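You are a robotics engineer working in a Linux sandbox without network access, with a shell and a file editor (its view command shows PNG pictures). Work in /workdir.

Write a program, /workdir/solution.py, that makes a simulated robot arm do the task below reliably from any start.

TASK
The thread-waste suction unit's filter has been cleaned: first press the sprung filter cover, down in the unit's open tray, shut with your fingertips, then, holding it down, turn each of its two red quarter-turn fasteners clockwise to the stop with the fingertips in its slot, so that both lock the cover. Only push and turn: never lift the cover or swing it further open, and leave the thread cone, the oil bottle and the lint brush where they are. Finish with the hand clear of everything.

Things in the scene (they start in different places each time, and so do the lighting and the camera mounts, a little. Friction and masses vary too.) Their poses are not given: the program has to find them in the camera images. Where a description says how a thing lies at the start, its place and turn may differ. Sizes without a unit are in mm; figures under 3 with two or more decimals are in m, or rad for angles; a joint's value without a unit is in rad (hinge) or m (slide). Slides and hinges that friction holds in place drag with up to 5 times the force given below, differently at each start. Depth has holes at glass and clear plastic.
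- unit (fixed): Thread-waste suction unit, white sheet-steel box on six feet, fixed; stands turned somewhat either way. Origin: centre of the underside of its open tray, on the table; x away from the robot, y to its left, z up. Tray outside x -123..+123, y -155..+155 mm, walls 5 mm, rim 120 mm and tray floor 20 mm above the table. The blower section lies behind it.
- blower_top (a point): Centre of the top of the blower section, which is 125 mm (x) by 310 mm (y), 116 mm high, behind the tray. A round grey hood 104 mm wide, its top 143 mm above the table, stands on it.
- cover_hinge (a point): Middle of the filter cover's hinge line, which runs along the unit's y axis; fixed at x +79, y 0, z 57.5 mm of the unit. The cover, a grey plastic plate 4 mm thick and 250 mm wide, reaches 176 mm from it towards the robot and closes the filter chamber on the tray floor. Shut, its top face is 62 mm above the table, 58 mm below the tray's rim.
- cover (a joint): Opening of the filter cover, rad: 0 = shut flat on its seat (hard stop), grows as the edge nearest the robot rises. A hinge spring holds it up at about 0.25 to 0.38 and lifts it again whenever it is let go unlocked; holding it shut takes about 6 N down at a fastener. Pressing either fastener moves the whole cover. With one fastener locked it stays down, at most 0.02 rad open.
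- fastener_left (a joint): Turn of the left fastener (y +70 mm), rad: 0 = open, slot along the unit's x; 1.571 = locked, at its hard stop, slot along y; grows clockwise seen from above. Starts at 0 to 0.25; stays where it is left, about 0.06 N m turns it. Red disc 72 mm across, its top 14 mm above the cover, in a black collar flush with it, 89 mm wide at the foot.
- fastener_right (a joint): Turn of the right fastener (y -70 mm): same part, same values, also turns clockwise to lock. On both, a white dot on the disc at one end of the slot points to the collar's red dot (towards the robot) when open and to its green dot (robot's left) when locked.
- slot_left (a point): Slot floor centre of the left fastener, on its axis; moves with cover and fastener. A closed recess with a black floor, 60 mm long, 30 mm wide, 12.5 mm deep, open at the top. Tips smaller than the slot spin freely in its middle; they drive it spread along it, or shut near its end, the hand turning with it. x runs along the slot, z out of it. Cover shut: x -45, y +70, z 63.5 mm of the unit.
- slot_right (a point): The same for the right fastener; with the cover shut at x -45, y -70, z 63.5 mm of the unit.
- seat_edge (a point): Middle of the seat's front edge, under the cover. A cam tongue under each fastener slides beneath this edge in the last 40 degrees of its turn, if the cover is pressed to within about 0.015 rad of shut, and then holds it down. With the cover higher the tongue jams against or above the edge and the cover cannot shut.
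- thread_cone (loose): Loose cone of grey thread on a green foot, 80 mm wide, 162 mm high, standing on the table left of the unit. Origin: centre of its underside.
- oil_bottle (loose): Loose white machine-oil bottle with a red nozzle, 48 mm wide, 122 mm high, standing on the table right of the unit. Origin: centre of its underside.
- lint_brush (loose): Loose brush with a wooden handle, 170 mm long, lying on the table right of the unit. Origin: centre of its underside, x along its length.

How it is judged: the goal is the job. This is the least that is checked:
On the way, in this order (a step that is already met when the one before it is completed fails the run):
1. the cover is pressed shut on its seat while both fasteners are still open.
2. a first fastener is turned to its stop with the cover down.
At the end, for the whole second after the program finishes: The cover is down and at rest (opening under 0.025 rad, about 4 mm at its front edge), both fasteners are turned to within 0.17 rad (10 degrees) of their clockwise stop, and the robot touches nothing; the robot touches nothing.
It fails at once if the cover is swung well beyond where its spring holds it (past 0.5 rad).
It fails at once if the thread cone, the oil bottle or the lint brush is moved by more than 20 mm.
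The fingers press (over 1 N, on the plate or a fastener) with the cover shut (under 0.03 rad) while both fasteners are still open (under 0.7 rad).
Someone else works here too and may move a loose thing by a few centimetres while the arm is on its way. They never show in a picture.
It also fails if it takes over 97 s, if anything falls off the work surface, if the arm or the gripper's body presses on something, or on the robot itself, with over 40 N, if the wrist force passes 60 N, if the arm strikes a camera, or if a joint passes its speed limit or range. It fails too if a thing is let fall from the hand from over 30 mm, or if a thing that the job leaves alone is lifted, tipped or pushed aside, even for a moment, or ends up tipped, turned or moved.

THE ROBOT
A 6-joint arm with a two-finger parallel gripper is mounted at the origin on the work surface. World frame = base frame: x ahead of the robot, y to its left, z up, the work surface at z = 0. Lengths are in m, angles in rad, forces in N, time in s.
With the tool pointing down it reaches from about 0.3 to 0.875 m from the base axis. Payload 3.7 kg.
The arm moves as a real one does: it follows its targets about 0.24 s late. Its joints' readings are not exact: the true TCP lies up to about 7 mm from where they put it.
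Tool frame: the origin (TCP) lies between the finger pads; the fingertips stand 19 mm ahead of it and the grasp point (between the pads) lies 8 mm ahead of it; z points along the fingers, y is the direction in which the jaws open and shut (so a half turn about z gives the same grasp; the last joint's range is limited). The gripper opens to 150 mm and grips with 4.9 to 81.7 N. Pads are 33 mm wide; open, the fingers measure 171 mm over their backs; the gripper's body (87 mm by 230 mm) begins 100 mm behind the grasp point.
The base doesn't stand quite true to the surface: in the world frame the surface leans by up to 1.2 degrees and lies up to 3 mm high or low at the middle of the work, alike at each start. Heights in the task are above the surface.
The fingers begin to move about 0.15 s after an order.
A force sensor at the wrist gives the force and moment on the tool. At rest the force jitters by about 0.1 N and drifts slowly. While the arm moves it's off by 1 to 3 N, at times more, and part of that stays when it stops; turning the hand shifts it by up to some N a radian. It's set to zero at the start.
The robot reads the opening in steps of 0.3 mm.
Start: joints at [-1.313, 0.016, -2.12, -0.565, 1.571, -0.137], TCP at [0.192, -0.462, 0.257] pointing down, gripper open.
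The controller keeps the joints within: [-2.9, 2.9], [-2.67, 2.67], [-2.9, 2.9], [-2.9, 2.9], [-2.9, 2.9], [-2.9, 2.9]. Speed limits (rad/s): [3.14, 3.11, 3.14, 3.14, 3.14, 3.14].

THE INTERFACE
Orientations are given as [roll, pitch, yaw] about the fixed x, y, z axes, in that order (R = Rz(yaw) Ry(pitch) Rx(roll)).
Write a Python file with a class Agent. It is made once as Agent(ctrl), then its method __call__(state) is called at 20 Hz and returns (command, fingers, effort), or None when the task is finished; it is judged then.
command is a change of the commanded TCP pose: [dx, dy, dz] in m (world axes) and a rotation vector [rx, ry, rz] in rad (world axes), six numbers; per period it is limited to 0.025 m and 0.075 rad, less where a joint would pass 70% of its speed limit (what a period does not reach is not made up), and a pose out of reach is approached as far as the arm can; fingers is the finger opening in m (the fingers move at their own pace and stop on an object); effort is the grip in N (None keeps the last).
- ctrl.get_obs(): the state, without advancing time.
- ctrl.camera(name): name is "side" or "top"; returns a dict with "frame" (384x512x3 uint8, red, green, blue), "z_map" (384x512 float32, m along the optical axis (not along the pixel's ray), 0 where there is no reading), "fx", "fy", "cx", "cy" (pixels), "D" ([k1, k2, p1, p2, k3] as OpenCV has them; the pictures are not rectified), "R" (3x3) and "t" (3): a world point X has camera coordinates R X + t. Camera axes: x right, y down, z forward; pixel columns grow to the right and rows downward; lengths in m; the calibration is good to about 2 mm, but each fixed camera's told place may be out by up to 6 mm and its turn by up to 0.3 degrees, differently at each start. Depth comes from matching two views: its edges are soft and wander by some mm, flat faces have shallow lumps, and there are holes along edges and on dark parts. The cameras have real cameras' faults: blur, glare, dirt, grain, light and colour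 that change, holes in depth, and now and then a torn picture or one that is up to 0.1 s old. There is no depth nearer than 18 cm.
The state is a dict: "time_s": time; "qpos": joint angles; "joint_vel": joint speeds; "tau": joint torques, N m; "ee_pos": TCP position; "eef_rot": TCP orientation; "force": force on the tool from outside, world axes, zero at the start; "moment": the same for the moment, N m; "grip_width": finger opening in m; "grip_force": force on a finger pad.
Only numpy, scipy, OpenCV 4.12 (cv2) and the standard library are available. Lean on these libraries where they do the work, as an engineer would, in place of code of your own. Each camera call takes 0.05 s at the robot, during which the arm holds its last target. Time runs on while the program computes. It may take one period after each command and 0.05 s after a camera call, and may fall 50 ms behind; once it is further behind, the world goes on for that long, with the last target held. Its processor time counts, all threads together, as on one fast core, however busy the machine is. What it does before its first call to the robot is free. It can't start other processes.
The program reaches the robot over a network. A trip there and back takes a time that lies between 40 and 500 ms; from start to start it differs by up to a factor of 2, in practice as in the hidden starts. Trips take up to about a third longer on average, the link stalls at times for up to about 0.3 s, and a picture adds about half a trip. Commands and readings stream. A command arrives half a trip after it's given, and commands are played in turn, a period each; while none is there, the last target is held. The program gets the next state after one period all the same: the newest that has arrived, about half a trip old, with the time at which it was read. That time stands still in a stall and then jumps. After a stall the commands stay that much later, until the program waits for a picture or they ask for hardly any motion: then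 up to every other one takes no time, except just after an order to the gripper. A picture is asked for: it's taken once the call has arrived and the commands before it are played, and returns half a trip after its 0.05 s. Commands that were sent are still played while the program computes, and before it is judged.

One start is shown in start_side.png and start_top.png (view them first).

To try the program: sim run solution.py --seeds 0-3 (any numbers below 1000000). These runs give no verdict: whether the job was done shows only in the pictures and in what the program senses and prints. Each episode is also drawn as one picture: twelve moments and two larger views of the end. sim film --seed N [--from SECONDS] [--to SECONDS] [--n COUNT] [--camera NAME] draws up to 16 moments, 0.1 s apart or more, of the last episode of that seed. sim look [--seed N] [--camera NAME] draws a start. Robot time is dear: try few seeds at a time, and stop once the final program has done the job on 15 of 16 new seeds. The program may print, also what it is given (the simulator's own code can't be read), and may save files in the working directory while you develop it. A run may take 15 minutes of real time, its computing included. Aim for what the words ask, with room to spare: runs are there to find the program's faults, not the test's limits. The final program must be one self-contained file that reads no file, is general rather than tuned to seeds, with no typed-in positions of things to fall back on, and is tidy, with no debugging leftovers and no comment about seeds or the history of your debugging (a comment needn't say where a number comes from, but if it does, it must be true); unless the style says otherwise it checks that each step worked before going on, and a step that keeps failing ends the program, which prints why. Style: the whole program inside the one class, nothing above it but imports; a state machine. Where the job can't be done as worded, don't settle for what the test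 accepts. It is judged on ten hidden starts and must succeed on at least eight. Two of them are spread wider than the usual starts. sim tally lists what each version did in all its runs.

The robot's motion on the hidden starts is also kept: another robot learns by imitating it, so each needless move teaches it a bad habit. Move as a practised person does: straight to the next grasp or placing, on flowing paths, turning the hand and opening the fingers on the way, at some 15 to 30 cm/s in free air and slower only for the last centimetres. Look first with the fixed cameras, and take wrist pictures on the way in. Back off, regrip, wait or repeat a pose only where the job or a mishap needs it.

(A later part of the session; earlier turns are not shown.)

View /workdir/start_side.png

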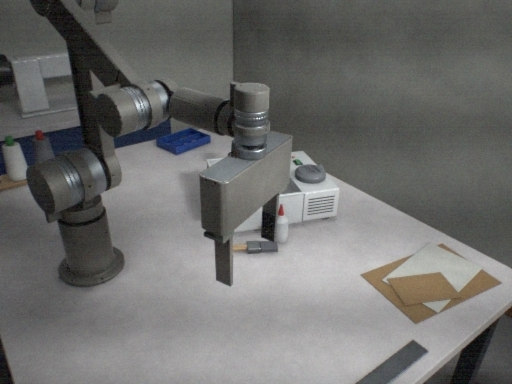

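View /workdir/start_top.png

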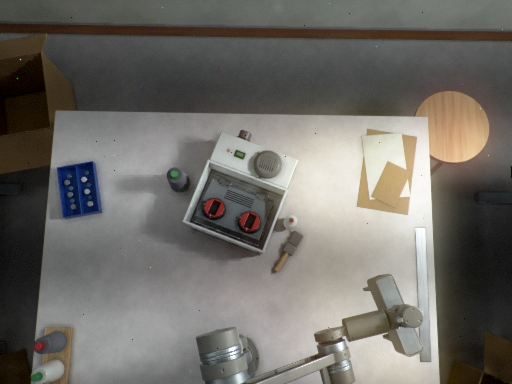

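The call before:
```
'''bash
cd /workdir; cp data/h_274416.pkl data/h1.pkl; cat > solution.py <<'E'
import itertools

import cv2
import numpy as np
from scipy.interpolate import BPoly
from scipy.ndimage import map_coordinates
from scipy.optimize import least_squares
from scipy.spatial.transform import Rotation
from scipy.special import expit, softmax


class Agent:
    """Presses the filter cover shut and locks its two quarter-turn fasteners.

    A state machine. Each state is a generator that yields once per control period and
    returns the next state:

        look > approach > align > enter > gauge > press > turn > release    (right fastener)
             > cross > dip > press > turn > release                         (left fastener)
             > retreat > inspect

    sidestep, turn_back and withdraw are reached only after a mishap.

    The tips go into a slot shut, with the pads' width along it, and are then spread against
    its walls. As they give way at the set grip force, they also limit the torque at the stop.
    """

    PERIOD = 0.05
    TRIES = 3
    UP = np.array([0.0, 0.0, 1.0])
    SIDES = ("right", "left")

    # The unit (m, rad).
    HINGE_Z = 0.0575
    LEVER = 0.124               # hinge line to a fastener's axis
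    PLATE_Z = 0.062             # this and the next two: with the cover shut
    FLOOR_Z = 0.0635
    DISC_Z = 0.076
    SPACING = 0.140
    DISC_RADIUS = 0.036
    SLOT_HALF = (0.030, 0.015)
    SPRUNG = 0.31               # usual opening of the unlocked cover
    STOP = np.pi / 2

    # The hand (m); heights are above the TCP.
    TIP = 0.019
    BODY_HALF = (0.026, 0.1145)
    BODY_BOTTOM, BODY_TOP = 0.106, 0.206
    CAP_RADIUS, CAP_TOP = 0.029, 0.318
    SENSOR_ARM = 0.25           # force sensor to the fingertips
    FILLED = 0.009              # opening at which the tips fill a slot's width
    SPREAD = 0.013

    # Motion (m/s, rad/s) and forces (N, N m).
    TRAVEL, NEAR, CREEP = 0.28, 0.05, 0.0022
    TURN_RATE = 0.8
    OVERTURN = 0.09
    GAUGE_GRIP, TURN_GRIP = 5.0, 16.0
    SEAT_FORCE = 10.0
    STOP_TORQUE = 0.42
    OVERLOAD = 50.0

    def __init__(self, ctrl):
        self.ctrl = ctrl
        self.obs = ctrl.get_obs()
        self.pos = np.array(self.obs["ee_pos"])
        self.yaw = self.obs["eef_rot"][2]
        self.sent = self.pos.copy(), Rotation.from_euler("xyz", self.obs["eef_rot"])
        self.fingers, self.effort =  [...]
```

```text
seed 0: ran (28.26 s, 0.1 s of it while the program computed)
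  peaks (forces smoothed over 0.04 s; joint_speed as a share of its limit): {'wrist_N': 44.22, 'joint_speed': 0.35}
  printed:
    data/r_499267.pkl yaw -0.05 open 0.25 approach@0.2 align@2.7 enter@3.5 gauge@4.8 press@5.8 turn@11.5
    data/r_499267.pkl yaw -0.05 open 0.25 approach@0.2 align@2.7 enter@3.5 gauge@4.8 press@5.8 turn@11.5
    data/r_499267.pkl yaw -0.05 open 0.25 approach@0.2 align@2.7 enter@3.5 gauge@4.8 press@5.8 turn@11.5
    data/r_499267.pkl yaw -0.05 open 0.25 approach@0.2 align@2.7 enter@3.5 gauge@4.8 press@5.8 turn@11.5
    data/r_499267.pkl yaw -0.05 open 0.25 approach@0.2 align@2.7 enter@3.5 gauge@4.8 press@5.8 turn@11.5
    data/r_499267.pkl yaw -0.05 open 0.25 approach@0.2 align@2.7 enter@3.5 gauge@4.8 press@5.8 turn@11.5
    data/r_499267.pkl yaw -0.05 open 0.25 approach@0.2 align@2.7 enter@3.5 gauge@4.8 press@5.8 turn@11.5
    Done: cover down, fasteners at 1.58 and 1.58 rad
    data/r_499267.pkl yaw -0.05 open 0.25 approach@0.2 align@2.7 enter@3.5 gauge@4.8 press@5.8 turn@11.5 release@14.4 cross@14.7 dip@16.4 press@18.9 turn@21.2 release@24.3 retreat@24.5 inspect@26.1 end@26.4
    ('approach', [-0.1, -1.0, 20.6]) ('enter', [-2.3, 3.2, 20.6]) ('press', [-2.3, 2.9, 20.6]) ('release', [-9.0, 3.2, 17.4]) ('press', [-9.0, 3.2, 17.4]) ('release', [-11.8, 2.9, 17.5])
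seed 0 drawn, picture: /workdir/pics/film_12_0.png
1 run
gauge 4.84 [ 474.7 -122.1  100.3] [ 2.5 -1.6 15. ] -0.114 -0.114 [-2.9 -1.1  1.5] [-0.085  0.283  0.022] 0.6 0.6
gauge 4.96 [ 474.7 -122.1  100.3] [ 1.7 -1.2  9.5] -0.114 -0.114 [-3.1 -1.3  2.4] [-0.164  0.4    0.025] 0.6 0.9
gauge 5.07 [ 474.7 -122.1  100.3] [ 0.9 -0.9  5. ] -0.114 -0.114 [-3.3 -2.4  1.6] [-0.302  0.439  0.039] 0.6 1.1
gauge 5.17 [ 474.7 -122.1  100.3] [ 0.4 -0.7  2.6] -0.114 -0.114 [-4.1 -2.9  2.1] [-0.334  0.492  0.038] 0.6 1.2
gauge 5.27 [ 474.7 -122.1  100.3] [ 0.3 -0.6  1.6] -0.114 -0.114 [-3.8 -2.1  3. ] [-0.247  0.589  0.046] 0.6 1.3
gauge 5.38 [ 474.7 -122.1  100.3] [ 0.2 -0.6  1.2] -0.114 -0.114 [-4.2 -1.3  3. ] [-0.184  0.622  0.037] 0.6 1.3
gauge 5.47 [ 474.7 -122.1  100.3] [ 0.2 -0.6  1.1] -0.114 -0.114 [-4.3 -1.3  3.2] [-0.157  0.642  0.032] 0.6 1.3
gauge 5.56 [ 474.7 -122.1  100.3] [ 0.2 -0.6  0.9] -0.114 -0.114 [-4.1 -1.5  3.3] [-0.177  0.648  0.034] 0.6 1.3
gauge 5.67 [ 474.7 -122.1  100.3] [ 0.3 -1.   1. ] -0.114 -0.114 [-1.  -3.8  1.1] [-0.762 -0.179  0.111] 8.9 5.4
gauge 5.76 [ 474.7 -122.1  100.3] [ 0.3 -1.   0.9] -0.114 -0.114 [-2.  -4.6  2.3] [-0.875  0.084  0.12 ] 8.9 5.6
press 5.87 [ 474.6 -122.1   99.9] [ 0.4 -1.   1.4] -0.114 -0.114 [-2.1 -4.9  2.5] [-0.95   0.109  0.12 ] 8.9 5.6
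press 5.96 [ 474.3 -122.1   98.1] [ 0.7 -0.9  3.2] -0.114 -0.114 [-2.5 -5.2  2.2] [-1.077  0.168  0.122] 8.9 5.6
press 6.07 [ 473.8 -122.2   95.8] [ 1.2 -0.9  5.5] -0.114 -0.114 [-2.6 -5.9  2.6] [-1.228  0.231  0.124] 8.9 5.6
press 6.17 [ 473.4 -122.2   93.5] [ 1.6 -0.9  7.7] -0.114 -0.114 [-2.7 -6.3  3. ] [-1.317  0.19   0.125] 8.9 5.5
press 6.28 [ 473.  -122.2   91.2] [2.2 0.6 9.3] -0.114 -0.114 [-1.8  0.2  2.6] [ 0.24  -0.045 -0.003] 4.5 1.3
press 6.37 [ 472.5 -122.2   88.9] [ 2.4  0.5 10.7] -0.114 -0.114 [-1.9  0.5  2.8] [ 0.354 -0.001 -0.007] 3.3 1.4
press 6.47 [ 472.2 -122.3   87.1] [ 2.3  0.5 10.5] -0.114 -0.114 [-1.8  1.5  3.3] [ 0.511 -0.054 -0.022] 3.0 1.5
press 6.57 [ 472.1 -122.3   86.7] [2.  0.6 9.1] -0.114 -0.113 [-1.8  1.2  3. ] [ 0.63  -0.094 -0.024] 3.0 1.6
press 6.67 [ 472.1 -122.3   86.4] [1.6 0.6 7.1] -0.114 -0.113 [-0.6  2.1  3.4] [ 0.752 -0.123 -0.031] 3.0 1.7
press 6.76 [ 472.1 -122.3   86.2] [1.3 0.6 5.4] -0.114 -0.113 [-0.8  2.9  3.9] [ 0.935 -0.219 -0.048] 3.0 1.8
press 6.87 [ 472.1 -122.3   86. ] [0.8 0.2 3.5] -0.114 -0.113 [-0.4  2.7  4.2] [ 0.86  -0.288 -0.043] 3.0 1.9
press 6.96 [ 472.1 -122.3   85.8] [ 0.5 -0.1  2.6] -0.114 -0.114 [-0.6  2.7  4. ] [ 0.873 -0.298 -0.042] 3.0 2.0
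press 7.03 [ 472.1 -122.3   85.6] [ 0.4 -0.2  2.3] -0.114 -0.114 [-0.4  2.4  4. ] [ 0.893 -0.267 -0.039] 3.0 2.0
press 7.16 [ 472.1 -122.3   85.3] [ 0.3 -0.3  2. ] -0.114 -0.114 [-0.5  3.6  4.4] [ 1.005 -0.265 -0.046] 3.0 2.0
press 7.26 [ 472.1 -122.3   85.1] [ 0.3 -0.4  1.9] -0.114 -0.114 [-0.8  3.3  4. ] [ 1.008 -0.244 -0.044] 3.0 2.1
press 7.36 [ 472.1 -122.3   84.9] [ 0.2 -0.4  1.8] -0.114 -0.114 [-0.5  3.3  4.1] [ 1.049 -0.232 -0.047] 3.0 2.1
press 7.47 [ 472.1 -122.3   84.7] [ 0.2 -0.4  1.7] -0.114 -0.114 [-0.7  3.6  4.1] [ 1.071 -0.22  -0.048] 3.0 2.1
press 7.58 [ 472.1 -122.3   84.5] [ 0.1 -0.5  1.7] -0.114 -0.114 [-0.7  3.6  4.1] [ 1.065 -0.197 -0.051] 3.0 2.1
press 7.67 [ 472.1 -122.3   84.2] [ 0.1 -0.5  1.7] -0.114 -0.114 [-1.   3.6  4.3] [ 1.086 -0.169 -0.049] 3.0 2.1
press 7.77 [ 472.1 -122.3   84. ] [ 0.1 -0.5  1.7] -0.114 -0.114 [-1.   3.7  4.3] [ 1.1   -0.144 -0.053] 3.0 2.1
press 7.84 [ 472.1 -122.3   83.8] [ 0.1 -0.5  1.7] -0.114 -0.114 [-1.   3.7  4.4] [ 1.107 -0.108 -0.042] 3.0 2.2
press 7.97 [ 472.1 -122.3   83.6] [ 0.1 -0.4  1.6] -0.114 -0.114 [-1.5  3.7  4.3] [ 1.114 -0.045 -0.045] 3.0 2.2
press 8.04 [ 472.1 -122.3   83.4] [ 0.  -0.4  1.7] -0.114 -0.114 [-1.6  3.9  4.4] [ 1.121 -0.017 -0.045] 3.0 2.2
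press 8.17 [ 472.1 -122.3   83.1] [ 0.  -0.5  1.6] -0.114 -0.114 [-1.9  3.9  4.6] [ 1.157  0.04  -0.046] 3.0 2.2
press 8.24 [ 472.1 -122.3   82.9] [ 0.  -0.5  1.7] -0.114 -0.114 [-1.9  3.9  4.8] [ 1.157  0.087 -0.043] 3.0 2.2
press 8.36 [ 472.1 -122.3   82.7] [-0.  -0.5  1.6] -0.114 -0.114 [-2.3  3.6  4.7] [ 1.171  0.166 -0.041] 3.0 2.2
press 8.47 [ 472.1 -122.3   82.5] [-0.  -0.5  1.6] -0.114 -0.114 [-2.8  3.9  4.8] [ 1.182  0.241 -0.034] 3.0 2.3
press 8.55 [ 472.1 -122.3   82.3] [-0.  -0.5  1.6] -0.114 -0.114 [-2.8  4.   4.7] [ 1.191  0.3   -0.031] 3.0 2.3
press 8.67 [ 472.1 -122.3   82. ] [-0.  -0.5  1.6] -0.114 -0.114 [-3.1  3.7  4.7] [ 1.186  0.375 -0.035] 3.0 2.3
press 8.76 [ 472.1 -122.3   81.8] [-0.  -0.5  1.6] -0.114 -0.114 [-3.1  4.1  5. ] [ 1.164  0.453 -0.03 ] 3.0 2.3
press 8.87 [ 472.1 -122.3   81.6] [-0.1 -0.5  1.6] -0.114 -0.114 [-3.8  3.8  4.7] [ 1.151  0.538 -0.021] 3.0 2.4
press 8.97 [ 472.1 -122.3   81.4] [-0.1 -0.5  1.6] -0.114 -0.114 [-4.2  3.5  5.2] [ 1.136  0.607 -0.025] 3.0 2.4
press 9.06 [ 472.1 -122.3   81.2] [-0.1 -0.5  1.6] -0.114 -0.114 [-4.4  3.6  5. ] [ 1.127  0.662 -0.021] 3.0 2.4
press 9.16 [ 472.1 -122.3   80.9] [-0.  -0.5  1.6] -0.114 -0.114 [-4.3  3.6  5.2] [ 1.105  0.722 -0.023] 3.0 2.4
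press 9.27 [ 472.1 -122.3   80.7] [-0.  -0.6  1.6] -0.114 -0.114 [-4.4  3.5  5.2] [ 1.105  0.762 -0.017] 3.0 2.4
press 9.36 [ 472.1 -122.3   80.5] [-0.  -0.6  1.6] -0.114 -0.114 [-4.9  3.6  5.1] [ 1.066  0.808 -0.007] 3.0 2.4
press 9.44 [ 472.1 -122.3   80.3] [-0.  -0.6  1.7] -0.114 -0.114 [-5.1  3.5  5.5] [ 1.064  0.835 -0.012] 3.0 2.5
press 9.57 [ 472.1 -122.3   80.1] [-0.1 -0.6  1.6] -0.114 -0.114 [-4.9  3.3  5.3] [ 1.071  0.862 -0.01 ] 3.0 2.5
press 9.68 [ 472.1 -122.3   79.8] [-0.1 -0.6  1.6] -0.114 -0.114 [-5.1  3.1  5.4] [ 1.063  0.883 -0.008] 3.0 2.5
press 9.76 [ 472.1 -122.3   79.6] [-0.1 -0.6  1.6] -0.114 -0.114 [-5.2  3.2  5.3] [ 1.058  0.904 -0.005] 3.0 2.5
press 9.88 [ 472.1 -122.3   79.4] [-0.1 -0.6  1.6] -0.114 -0.114 [-5.4  3.4  5.3] [ 1.063  0.93  -0.009] 3.0 2.5
press 9.97 [ 472.1 -122.3   79.2] [-0.1 -0.6  1.6] -0.114 -0.114 [-5.7  3.3  5. ] [ 1.06   0.944 -0.008] 3.0 2.5
press 10.07 [ 472.1 -122.3   79. ] [-0.1 -0.6  1.6] -0.114 -0.114 [-5.5  3.3  5.4] [ 1.053  0.958 -0.009] 3.0 2.6
press 10.16 [ 472.1 -122.3   78.7] [-0.2 -0.6  1.6] -0.114 -0.114 [-5.5  3.5  5.3] [ 1.055  0.976 -0.003] 3.0 2.6
press 10.24 [ 472.1 -122.3   78.5] [-0.2 -0.6  1.6] -0.114 -0.114 [-5.7  3.4  5.6] [1.052 0.99  0.001] 3.0 2.6
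press 10.38 [ 472.1 -122.3   78.3] [-0.2 -0.6  1.5] -0.114 -0.114 [-5.5  3.2  5.5] [ 1.047  1.013 -0.001] 3.0 2.6
press 10.44 [ 472.1 -122.3   78.1] [-0.2 -0.5  1.6] -0.114 -0.114 [-5.7  3.6  5.6] [1.049 1.02  0.002] 3.0 2.6
press 10.56 [ 472.1 -122.3   77.9] [-0.2 -0.6  1.6] -0.114 -0.114 [-5.7  3.3  5.8] [ 1.043  1.031 -0.001] 3.0 2.7
press 10.67 [ 472.1 -122.3   77.6] [-0.2 -0.6  1.5] -0.114 -0.114 [-5.6  3.2  5.8] [ 1.041  1.043 -0.   ] 3.0 2.7
press 10.75 [ 472.1 -122.3   77.4] [-0.2 -0.6  1.6] -0.114 -0.114 [-6.   3.2  5.7] [1.042 1.056 0.005] 3.0 2.7
press 10.87 [ 472.1 -122.3   77.2] [-0.2 -0.5  1.5] -0.114 -0.114 [-5.9  3.2  5.6] [1.052 1.072 0.011] 3.0 2.7
press 10.95 [ 472.1 -122.3   77. ] [-0.2 -0.6  1.6] -0.114 -0.114 [-5.8  3.2  5.6] [1.054 1.089 0.006] 3.0 2.7
press 11.07 [ 472.1 -122.3   76.8] [-0.3 -0.6  1.5] -0.114 -0.114 [-5.8  3.4  5.5] [1.051 1.094 0.006] 3.0 2.7
press 11.17 [ 472.1 -122.3   76.5] [-0.3 -0.6  1.5] -0.114 -0.114 [-6.4  3.4  5.6] [1.055 1.109 0.007] 3.0 2.7
press 11.28 [ 472.1 -122.3   76.3] [-0.3 -0.6  1.5] -0.114 -0.114 [-6.4  3.4  5.7] [1.06  1.114 0.008] 3.0 2.8
press 11.36 [ 472.1 -122.3   76.1] [-0.3 -0.5  1.5] -0.114 -0.114 [-6.3  3.3  5.7] [1.06  1.122 0.005] 3.0 2.8
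press 11.47 [ 472.1 -122.3   75.9] [-0.2 -0.6  1.6] -0.114 -0.114 [-9.1  4.5 10.5] [1.379 1.864 0.025] 3.0 5.3
turn 11.56 [ 472.1 -122.3   76.7] [-0.2 -0.6  0.7] -0.114 -0.114 [-10.7   4.9  13.6] [1.538 2.294 0.042] 3.0 6.7
turn 11.65 [ 472.1 -122.3   76.7] [-0.2 -0.6  0.7] -0.114 -0.114 [-12.5   6.   16.8] [1.765 2.776 0.054] 3.0 8.3
turn 11.78 [ 471.8 -122.1   76.7] [ 0.2 -0.8  0.6] -0.117 -0.114 [-14.8   6.8  21.1] [2.044 3.421 0.076] 3.0 10.4
turn 11.87 [ 471.4 -121.9   76.7] [ 0.5 -0.9  0.6] -0.137 -0.114 [-15.4   6.8  21.9] [2.073 3.492 0.067] 3.0 10.8
turn 11.94 [ 471.2 -122.1   76.8] [ 0.4 -2.   0.7] -0.184 -0.114 [-10.3   3.1  15.6] [0.954 2.327 0.125] 6.6 18.2
turn 12.07 [ 471.1 -122.3   76.8] [ 0.6 -1.8  0.7] -0.254 -0.115 [-11.3   2.   16.1] [0.806 2.533 0.134] 6.6 18.0
turn 12.17 [ 471.  -122.5   76.8] [ 0.7 -1.6  0.7] -0.333 -0.117 [-11.5   1.9  15.8] [0.739 2.549 0.165] 6.6 17.9
turn 12.27 [ 470.8 -122.6   76.8] [ 0.8 -1.5  0.7] -0.413 -0.129 [-10.7   0.3  16.1] [0.289 2.309 0.181] 6.6 17.4
turn 12.38 [ 470.8 -122.8   76.8] [ 0.8 -1.6  0.7] -0.493 -0.163 [-10.   -0.2  15.2] [0.14  2.133 0.184] 6.6 17.3
turn 12.47 [ 470.7 -123.    76.8] [ 0.7 -1.5  0.7] -0.572 -0.214 [-9.7  1.5 15.8] [0.481 1.91  0.176] 7.2 17.5
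turn 12.56 [ 470.7 -123.1   76.8] [ 0.7 -1.1  0.7] -0.652 -0.266 [-7.6  3.4 15. ] [0.814 1.682 0.178] 8.3 17.6
turn 12.68 [ 470.7 -123.1   76.8] [ 0.6 -1.3  0.7] -0.732 -0.350 [-7.8 -0.4 13.4] [0.254 1.657 0.181] 8.9 17.2
turn 12.73 [ 470.6 -123.3   76.8] [ 0.6 -1.5  0.7] -0.811 -0.394 [-8.2 -1.  14.6] [0.158 1.785 0.189] 8.9 17.2
turn 12.87 [ 470.5 -123.5   76.8] [ 0.4 -1.9  0.7] -0.891 -0.498 [-9.2 -1.6 14.3] [-0.094  2.046  0.196] 8.9 17.1
turn 12.97 [ 470.4 -123.8   76.8] [ 0.3 -2.   0.6] -0.971 -0.578 [-9.5 -2.5 16.3] [-0.27   2.394  0.198] 8.9 17.8
turn 13.05 [ 470.2 -124.1   76.9] [ 0.2 -2.   0.6] -1.051 -0.644 [-11.7  -3.3  16.7] [-0.392  2.816  0.207] 8.9 17.9
turn 13.17 [ 469.9 -124.5   76.9] [ 0.2 -2.1  0.6] -1.130 -0.737 [-14.5  -3.2  19.2] [-0.499  3.497  0.214] 8.9 18.0
turn 13.27 [ 469.5 -124.9   76.9] [ 0.2 -2.1  0.5] -1.210 -0.817 [-17.6  -2.3  20.4] [-0.525  4.109  0.218] 8.9 18.0
turn 13.37 [ 469.1 -125.3   76.9] [ 0.2 -2.1  0.5] -1.290 -0.896 [-18.7  -2.6  22.1] [-0.457  4.659  0.222] 8.9 19.1
turn 13.45 [ 468.7 -125.6   76.9] [ 0.3 -2.   0.4] -1.369 -0.963 [-21.   -1.6  25.8] [-0.352  5.143  0.226] 8.9 19.1
turn 13.56 [ 468.2 -126.    77. ] [ 0.3 -2.   0.4] -1.449 -1.049 [-23.2  -1.7  26.6] [-0.187  5.671  0.233] 8.9 18.8
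turn 13.67 [ 467.7 -126.3   77. ] [ 0.3 -1.9  0.3] -1.529 -1.135 [-24.3  -1.2  28.6] [0.024 6.077 0.242] 8.9 18.6
turn 13.77 [ 467.1 -126.6   77. ] [ 0.4 -1.9  0.2] -1.605 -1.215 [-25.7  -0.2  31.4] [0.315 6.296 0.239] 8.9 20.6
turn 13.86 [ 466.6 -126.8   77.1] [ 0.5 -1.8  0.1] -1.665 -1.288 [-26.7   1.3  31.3] [0.624 6.496 0.252] 8.9 21.2
turn 13.97 [ 466.  -127.    77.1] [ 0.4 -1.8  0.1] -1.698 -1.374 [-27.5   2.2  34.2] [0.892 6.717 0.259] 8.9 21.8
turn 14.06 [ 465.4 -127.2   77.2] [ 0.5 -1.7 -0. ] -1.707 -1.447 [-26.8   4.1  34.5] [1.104 6.851 0.265] 8.9 22.3
turn 14.15 [ 464.9 -127.3   77.3] [ 0.6 -1.6 -0.1] -1.708 -1.517 [-26.8   5.   34.5] [1.275 6.822 0.266] 8.9 24.9
turn 14.24 [ 464.3 -127.4   77.3] [ 0.7 -1.6 -0.1] -1.708 -1.581 [-25.9   4.1  34.2] [1.407 6.647 0.272] 8.9 24.8
turn 14.37 [ 463.8 -127.5   77.4] [ 0.9 -1.3 -0.1] -1.708 -1.644 [-20.4   4.1  28.2] [1.37  5.197 1.064] 8.6 27.1
turn 14.45 [ 463.6 -127.5   77.4] [ 1.1 -1.1 -0.1] -1.708 -1.670 [-16.2   4.3  24. ] [1.344 4.213 1.144] 8.0 28.0
release 14.56 [ 463.6 -127.5   77.4] [ 1. -1. -0.] -1.708 -1.689 [-10.5   3.2  18.2] [1.148 2.866 1.145] 7.7 27.0
release 14.67 [ 463.6 -127.5   77.4] [ 1. -1.  0.] -1.708 -1.697 [-5.   2.4 12. ] [0.896 1.483 1.1  ] 7.4 24.5
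dip 16.40 [472.1  18.6  98.4] [ -0.8 -25.4  20. ] -0.174 -0.431 [-3.4 -1.3  1.2] [0.022 0.059 0.012] 0.6 0.0
dip 16.57 [472.1  18.6  97.2] [  0.  -10.2  13.6] -0.174 -0.274 [-2.3  0.   0.3] [0.042 0.058 0.014] 0.6 0.0
dip 16.67 [472.1  18.6  95.7] [-0.1 -5.3 10. ] -0.174 -0.224 [-2.2  0.2  0.7] [0.023 0.067 0.015] 0.6 0.0
dip 16.77 [472.1  18.6  94.2] [-0.1 -2.9  8.4] -0.174 -0.198 [-2.5 -0.4  0.1] [0.005 0.071 0.019] 0.6 0.0
dip 16.84 [472.1  18.6  93.1] [ 0.1 -2.   8.3] -0.174 -0.188 [-1.4 -0.5 -0.1] [0.004 0.069 0.016] 0.6 0.0
dip 16.97 [472.1  18.6  92.7] [ 0.3 -1.3  7. ] -0.174 -0.180 [-2.2 -1.   0.1] [-0.005  0.069  0.011] 0.6 0.0
dip 17.06 [472.1  18.6  92.5] [ 0.3 -1.   5.8] -0.174 -0.177 [-1.8 -1.   0.5] [-0.007  0.062  0.017] 0.6 0.0
dip 17.15 [472.1  18.6  92.3] [ 0.2 -0.8  4.5] -0.174 -0.176 [-2.3 -0.4  0.6] [-0.011  0.064  0.01 ] 0.6 0.0
dip 17.26 [472.1  18.6  92.1] [ 0.1 -0.7  3.1] -0.174 -0.175 [-2.1 -0.7  0.2] [-0.005  0.069  0.017] 0.6 0.0
dip 17.38 [472.1  18.6  91.9] [ 0.1 -0.6  2.1] -0.174 -0.175 [-2.  -0.8 -0.3] [-0.015  0.072  0.014] 0.6 0.0
dip 17.47 [472.1  18.6  91.6] [ 0.1 -0.5  1.9] -0.174 -0.175 [-1.9 -0.9 -0. ] [-0.01   0.073  0.015] 0.6 0.0
dip 17.57 [472.1  18.6  91.4] [ 0.2 -0.5  1.8] -0.174 -0.174 [-2.3 -0.6 -0.1] [-0.015  0.072  0.009] 0.6 0.0
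dip 17.67 [472.1  18.6  91.2] [ 0.2 -0.5  1.8] -0.174 -0.174 [-2.3 -0.7  0.1] [-0.012  0.075  0.016] 0.6 0.0
dip 17.75 [472.1  18.6  91. ] [ 0.2 -0.5  1.8] -0.174 -0.174 [-2.2 -0.7 -0.1] [-0.014  0.075  0.017] 0.6 0.0
dip 17.84 [472.1  18.6  90.8] [ 0.2 -0.5  1.8] -0.174 -0.174 [-2.1 -0.5  0.1] [-0.013  0.076  0.016] 0.6 0.0
dip 17.98 [472.1  18.6  90.5] [ 0.1 -0.5  1.7] -0.174 -0.174 [-2.2 -0.4  0.2] [-0.003  0.077  0.016] 0.6 0.0
dip 18.05 [472.1  18.6  90.3] [ 0.1 -0.5  1.7] -0.174 -0.174 [-2.1 -0.7  0.1] [-0.009  0.071  0.014] 0.6 0.0
dip 18.17 [472.1  18.6  90.1] [ 0.1 -0.5  1.7] -0.174 -0.174 [-2.  -0.5 -0. ] [-0.009  0.066  0.011] 0.6 0.0
dip 18.26 [472.1  18.6  89.9] [ 0.1 -0.5  1.7] -0.174 -0.174 [-2.  -0.7  0.1] [-0.008  0.07   0.015] 0.6 0.0
dip 18.34 [472.1  18.6  89.7] [ 0.1 -0.5  1.7] -0.174 -0.174 [-2.  -0.8  0.1] [-0.012  0.065  0.014] 0.6 0.0
dip 18.38 [472.1  18.6  89.4] [ 0.1 -0.5  1.9] -0.174 -0.174 [-2.1 -0.5  0.3] [-0.011  0.076  0.015] 0.6 0.0
dip 18.57 [472.1  18.6  89.3] [ 0.1 -0.5  1.5] -0.174 -0.174 [-2.2 -0.5  0.3] [-0.006  0.069  0.015] 0.6 0.0
dip 18.66 [472.1  18.6  89.1] [ 0.1 -0.5  1.6] -0.174 -0.174 [-1.9 -0.6 -0.2] [-0.013  0.068  0.009] 0.6 0.0
dip 18.77 [472.1  18.6  88.9] [ 0.1 -0.5  1.6] -0.174 -0.174 [-2.1 -0.7  0.2] [-0.005  0.071  0.013] 0.6 0.0
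dip 18.87 [472.1  18.6  88.7] [ 0.1 -0.5  1.6] -0.174 -0.174 [-2.  -0.5  0. ] [-0.011  0.07   0.015] 0.6 0.0
press 18.95 [472.1  18.6  88.2] [ 0.1 -0.5  2. ] -0.174 -0.174 [-2.  -0.5 -0. ] [-0.011  0.067  0.011] 0.6 0.0
press 19.07 [472.1  18.6  86.2] [ 0.1 -0.5  3.7] -0.174 -0.174 [-2.1 -0.9 -0. ] [-0.012  0.064  0.012] 0.6 0.0
press 19.17 [472.1  18.6  83.7] [ 0.1 -0.5  6. ] -0.174 -0.174 [-1.8 -0.6  0.1] [-0.011  0.064  0.01 ] 0.6 0.0
press 19.27 [472.1  18.6  81.8] [ 0.1 -0.5  7.8] -0.174 -0.174 [-2.2 -0.6  0. ] [-0.008  0.065  0.015] 0.6 0.0
press 19.35 [472.1  18.6  81.2] [ 0.2 -0.5  8. ] -0.174 -0.174 [-2.  -0.7 -0.2] [-0.009  0.073  0.017] 0.6 0.0
press 19.46 [472.1  18.6  81. ] [ 0.3 -0.5  7.3] -0.174 -0.174 [-2.3 -0.5  0.2] [-0.009  0.065  0.014] 0.6 0.0
press 19.57 [472.1  18.6  80.8] [ 0.2 -0.5  5.5] -0.174 -0.174 [-1.8 -0.8  0.2] [-0.005  0.064  0.013] 0.6 0.0
press 19.65 [472.1  18.6  80.6] [ 0.1 -0.5  4. ] -0.174 -0.174 [-2.  -0.1  0.2] [0.005 0.07  0.019] 0.6 0.0
press 19.77 [472.1  18.6  80.4] [-0.1 -0.5  2.4] -0.174 -0.174 [-1.9 -0.7  0.2] [-0.003  0.066  0.013] 0.6 0.0
press 19.82 [472.1  18.6  80.1] [-0.  -0.5  2.2] -0.174 -0.174 [-2.2 -0.6  0. ] [-0.009  0.069  0.012] 0.6 0.0
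press 19.97 [472.1  18.6  79.9] [ 0.1 -0.5  1.9] -0.174 -0.174 [-1.9 -0.8  0.4] [-0.006  0.07   0.013] 0.6 0.0
press 20.07 [472.1  18.6  79.7] [ 0.2 -0.5  1.9] -0.174 -0.174 [-1.9 -0.6 -0.1] [0.003 0.075 0.014] 0.6 0.0
press 20.14 [472.1  18.6  79.5] [ 0.2 -0.5  1.9] -0.174 -0.174 [-2.1 -0.8  0.2] [-0.003  0.074  0.015] 0.6 0.0
press 20.25 [472.1  18.6  79.3] [ 0.2 -0.5  1.9] -0.174 -0.174 [-2.6 -0.4  1.3] [0.023 0.207 0.022] 0.6 0.5
press 20.38 [472.1  18.6  79. ] [ 0.2 -0.5  1.9] -0.174 -0.174 [-4.3 -0.5  4.5] [0.07  0.709 0.031] 0.6 2.1
press 20.46 [472.1  18.6  78.8] [ 0.2 -0.5  2. ] -0.174 -0.174 [-4.9 -0.3  5.3] [0.088 0.837 0.036] 0.6 2.6
press 20.57 [472.1  18.6  78.6] [ 0.2 -0.5  1.9] -0.174 -0.174 [-4.9 -0.3  5.3] [0.104 0.853 0.039] 0.6 2.6
press 20.68 [472.1  18.6  78.4] [ 0.2 -0.5  1.9] -0.174 -0.174 [-4.7 -0.2  5.2] [0.112 0.856 0.036] 0.6 2.6
press 20.77 [472.1  18.6  78.2] [ 0.2 -0.5  1.9] -0.174 -0.174 [-5.1 -0.2  5.4] [0.126 0.872 0.035] 0.6 2.6
press 20.87 [472.1  18.6  77.9] [ 0.2 -0.5  1.9] -0.174 -0.174 [-5.  -0.2  5.3] [0.105 0.887 0.037] 0.6 2.6
press 20.95 [472.1  18.6  77.7] [ 0.2 -0.5  2. ] -0.174 -0.174 [-5.2 -0.2  5.6] [0.117 0.898 0.036] 0.6 2.7
press 21.07 [472.1  18.6  77.5] [ 0.1 -0.5  1.9] -0.174 -0.174 [-5.9 -0.1  7.1] [0.154 1.135 0.044] 0.6 3.5
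press 21.17 [472.1  18.6  77.3] [ 0.2 -0.5  2.1] -0.174 -0.174 [-8.4  0.1 11.1] [0.224 1.783 0.063] 0.6 5.5
turn 21.27 [472.1  18.6  78.5] [ 0.2 -0.5  0.7] -0.174 -0.174 [-10.4  -0.2  14.4] [0.168 2.317 0.073] 0.6 7.1
turn 21.38 [472.1  18.6  78.5] [ 0.2 -0.5  0.7] -0.174 -0.174 [-13.   -0.4  18.4] [0.166 2.936 0.094] 0.6 9.0
turn 21.48 [471.8  18.6  78.6] [ 0.5 -0.5  0.6] -0.178 -0.174 [-15.1  -0.3  21.7] [0.194 3.489 0.106] 0.6 10.7
turn 21.57 [471.6  18.7  78.6] [ 0.7 -0.6  0.6] -0.197 -0.174 [-15.2  -0.2  22.6] [0.179 3.579 0.101] 0.6 11.2
turn 21.64 [471.4  18.6  78.6] [ 0.7 -2.4  0.5] -0.243 -0.174 [-22.4 -13.2  28. ] [-3.118  5.383  0.206] 5.4 14.1
turn 21.77 [471.   17.9  78.7] [ 1.  -2.   0.6] -0.313 -0.174 [-14.5  -9.7  20.1] [-2.169  3.41   0.157] 6.3 17.6
turn 21.85 [470.9  17.5  78.7] [ 1.2 -0.4  0.6] -0.391 -0.175 [-7.4 -1.2 16.8] [-0.177  1.857  0.221] 8.9 18.2
turn 21.96 [471.   17.5  78.7] [ 1.2 -0.4  0.7] -0.469 -0.185 [-8.1 -5.5 13.3] [-1.166  1.808  0.251] 8.9 18.5
turn 22.07 [471.1  17.5  78.7] [ 1.1 -0.4  0.7] -0.548 -0.215 [-7.4 -6.9 11.9] [-1.359  1.633  0.259] 8.9 18.0
turn 22.15 [471.2  17.4  78.7] [ 0.9 -0.5  0.7] -0.627 -0.252 [-5.4 -7.   8.1] [-1.428  1.065  0.263] 8.9 17.6
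turn 22.15 [471.2  17.3  78.7] [ 0.9 -0.4  0.7] -0.705 -0.252 [-5.4 -7.   8.1] [-1.428  1.065  0.263] 8.9 17.6
turn 22.36 [471.3  17.3  78.7] [ 0.7 -0.7  0.7] -0.784 -0.387 [-4.7 -5.4  7.4] [-1.268  0.857  0.265] 8.9 17.1
turn 22.48 [471.3  17.1  78.7] [ 0.5 -0.8  0.7] -0.863 -0.466 [-5.5 -6.9  8.4] [-1.386  1.136  0.254] 8.9 17.0
turn 22.57 [471.3  17.   78.6] [ 0.5 -0.8  0.7] -0.941 -0.511 [-6.7 -6.5  9.7] [-1.415  1.329  0.256] 8.9 16.9
turn 22.66 [471.2  16.8  78.6] [ 0.5 -0.7  0.7] -1.020 -0.555 [-7.3 -6.9 10.7] [-1.467  1.547  0.261] 8.9 16.9
turn 22.75 [471.2  16.7  78.6] [ 0.5 -0.7  0.7] -1.099 -0.612 [-8.6 -6.8 12.5] [-1.491  1.884  0.261] 8.9 17.6
turn 22.87 [471.   16.5  78.6] [ 0.5 -0.7  0.7] -1.177 -0.695 [-9.7 -6.3 14.4] [-1.58   2.551  0.259] 8.9 17.6
turn 22.94 [470.9  16.3  78.6] [ 0.6 -0.7  0.6] -1.256 -0.751 [-13.   -6.5  16.9] [-1.609  2.898  0.26 ] 8.9 17.5
turn 23.05 [470.7  16.2  78.7] [ 0.6 -0.7  0.6] -1.334 -0.834 [-15.   -7.9  19.6] [-1.643  3.363  0.252] 8.9 17.3
turn 23.18 [470.5  16.   78.7] [ 0.6 -0.8  0.6] -1.413 -0.931 [-16.9  -6.8  20.1] [-1.623  3.817  0.255] 8.9 18.1
turn 23.26 [470.2  15.9  78.7] [ 0.7 -0.7  0.5] -1.492 -0.996 [-17.2  -7.4  22.4] [-1.612  4.109  0.249] 8.9 17.8
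turn 23.37 [469.9  15.7  78.7] [ 0.8 -0.7  0.5] -1.570 -1.081 [-17.4  -6.4  23.9] [-1.582  4.433  0.248] 8.9 17.8
turn 23.43 [469.7  15.6  78.8] [ 0.9 -0.6  0.4] -1.639 -1.134 [-18.2  -6.8  24.6] [-1.559  4.538  0.252] 8.9 19.4
turn 23.53 [469.4  15.4  78.8] [ 1.  -0.6  0.4] -1.685 -1.212 [-18.5  -5.6  23.8] [-1.471  4.732  0.263] 8.9 19.6
turn 23.66 [469.1  15.3  78.8] [ 0.9 -0.6  0.4] -1.705 -1.310 [-19.9  -6.   24.5] [-1.297  4.833  0.251] 8.9 19.8
turn 23.77 [468.9  15.2  78.8] [ 0.9 -0.6  0.3] -1.708 -1.402 [-18.3  -4.1  25.9] [-1.068  4.787  0.254] 8.9 21.4
turn 23.86 [468.6  15.2  78.9] [ 1.  -0.5  0.3] -1.708 -1.467 [-17.5  -4.3  25.1] [-1.036  4.758  0.25 ] 8.9 21.3
turn 23.97 [468.3  15.1  78.9] [ 1.  -0.5  0.3] -1.708 -1.547 [-16.5  -5.   24.3] [-0.929  4.625  0.257] 8.9 21.0
turn 24.06 [468.1  15.1  78.9] [ 1.  -0.5  0.2] -1.708 -1.605 [-16.3  -3.8  22.5] [-0.849  4.345  0.25 ] 8.9 22.0
turn 24.06 [467.9  15.   79. ] [ 1.2 -0.4  0.2] -1.708 -1.605 [-16.3  -3.8  22.5] [-0.849  4.345  0.25 ] 8.9 22.0
turn 24.06 [467.7  15.   79. ] [ 1.4 -0.4  0.2] -1.708 -1.605 [-16.3  -3.8  22.5] [-0.849  4.345  0.25 ] 8.9 22.0
release 24.37 [467.7  15.   79. ] [1.3 0.1 0.3] -1.708 -1.690 [-5.7 -2.5 13.3] [-0.457  1.648  1.132] 7.4 25.2
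release 24.48 [467.7  15.   79. ] [1.3 0.1 0.3] -1.708 -1.697 [-3.  -2.8  9.9] [-0.46   0.974  1.086] 7.4 23.9
```

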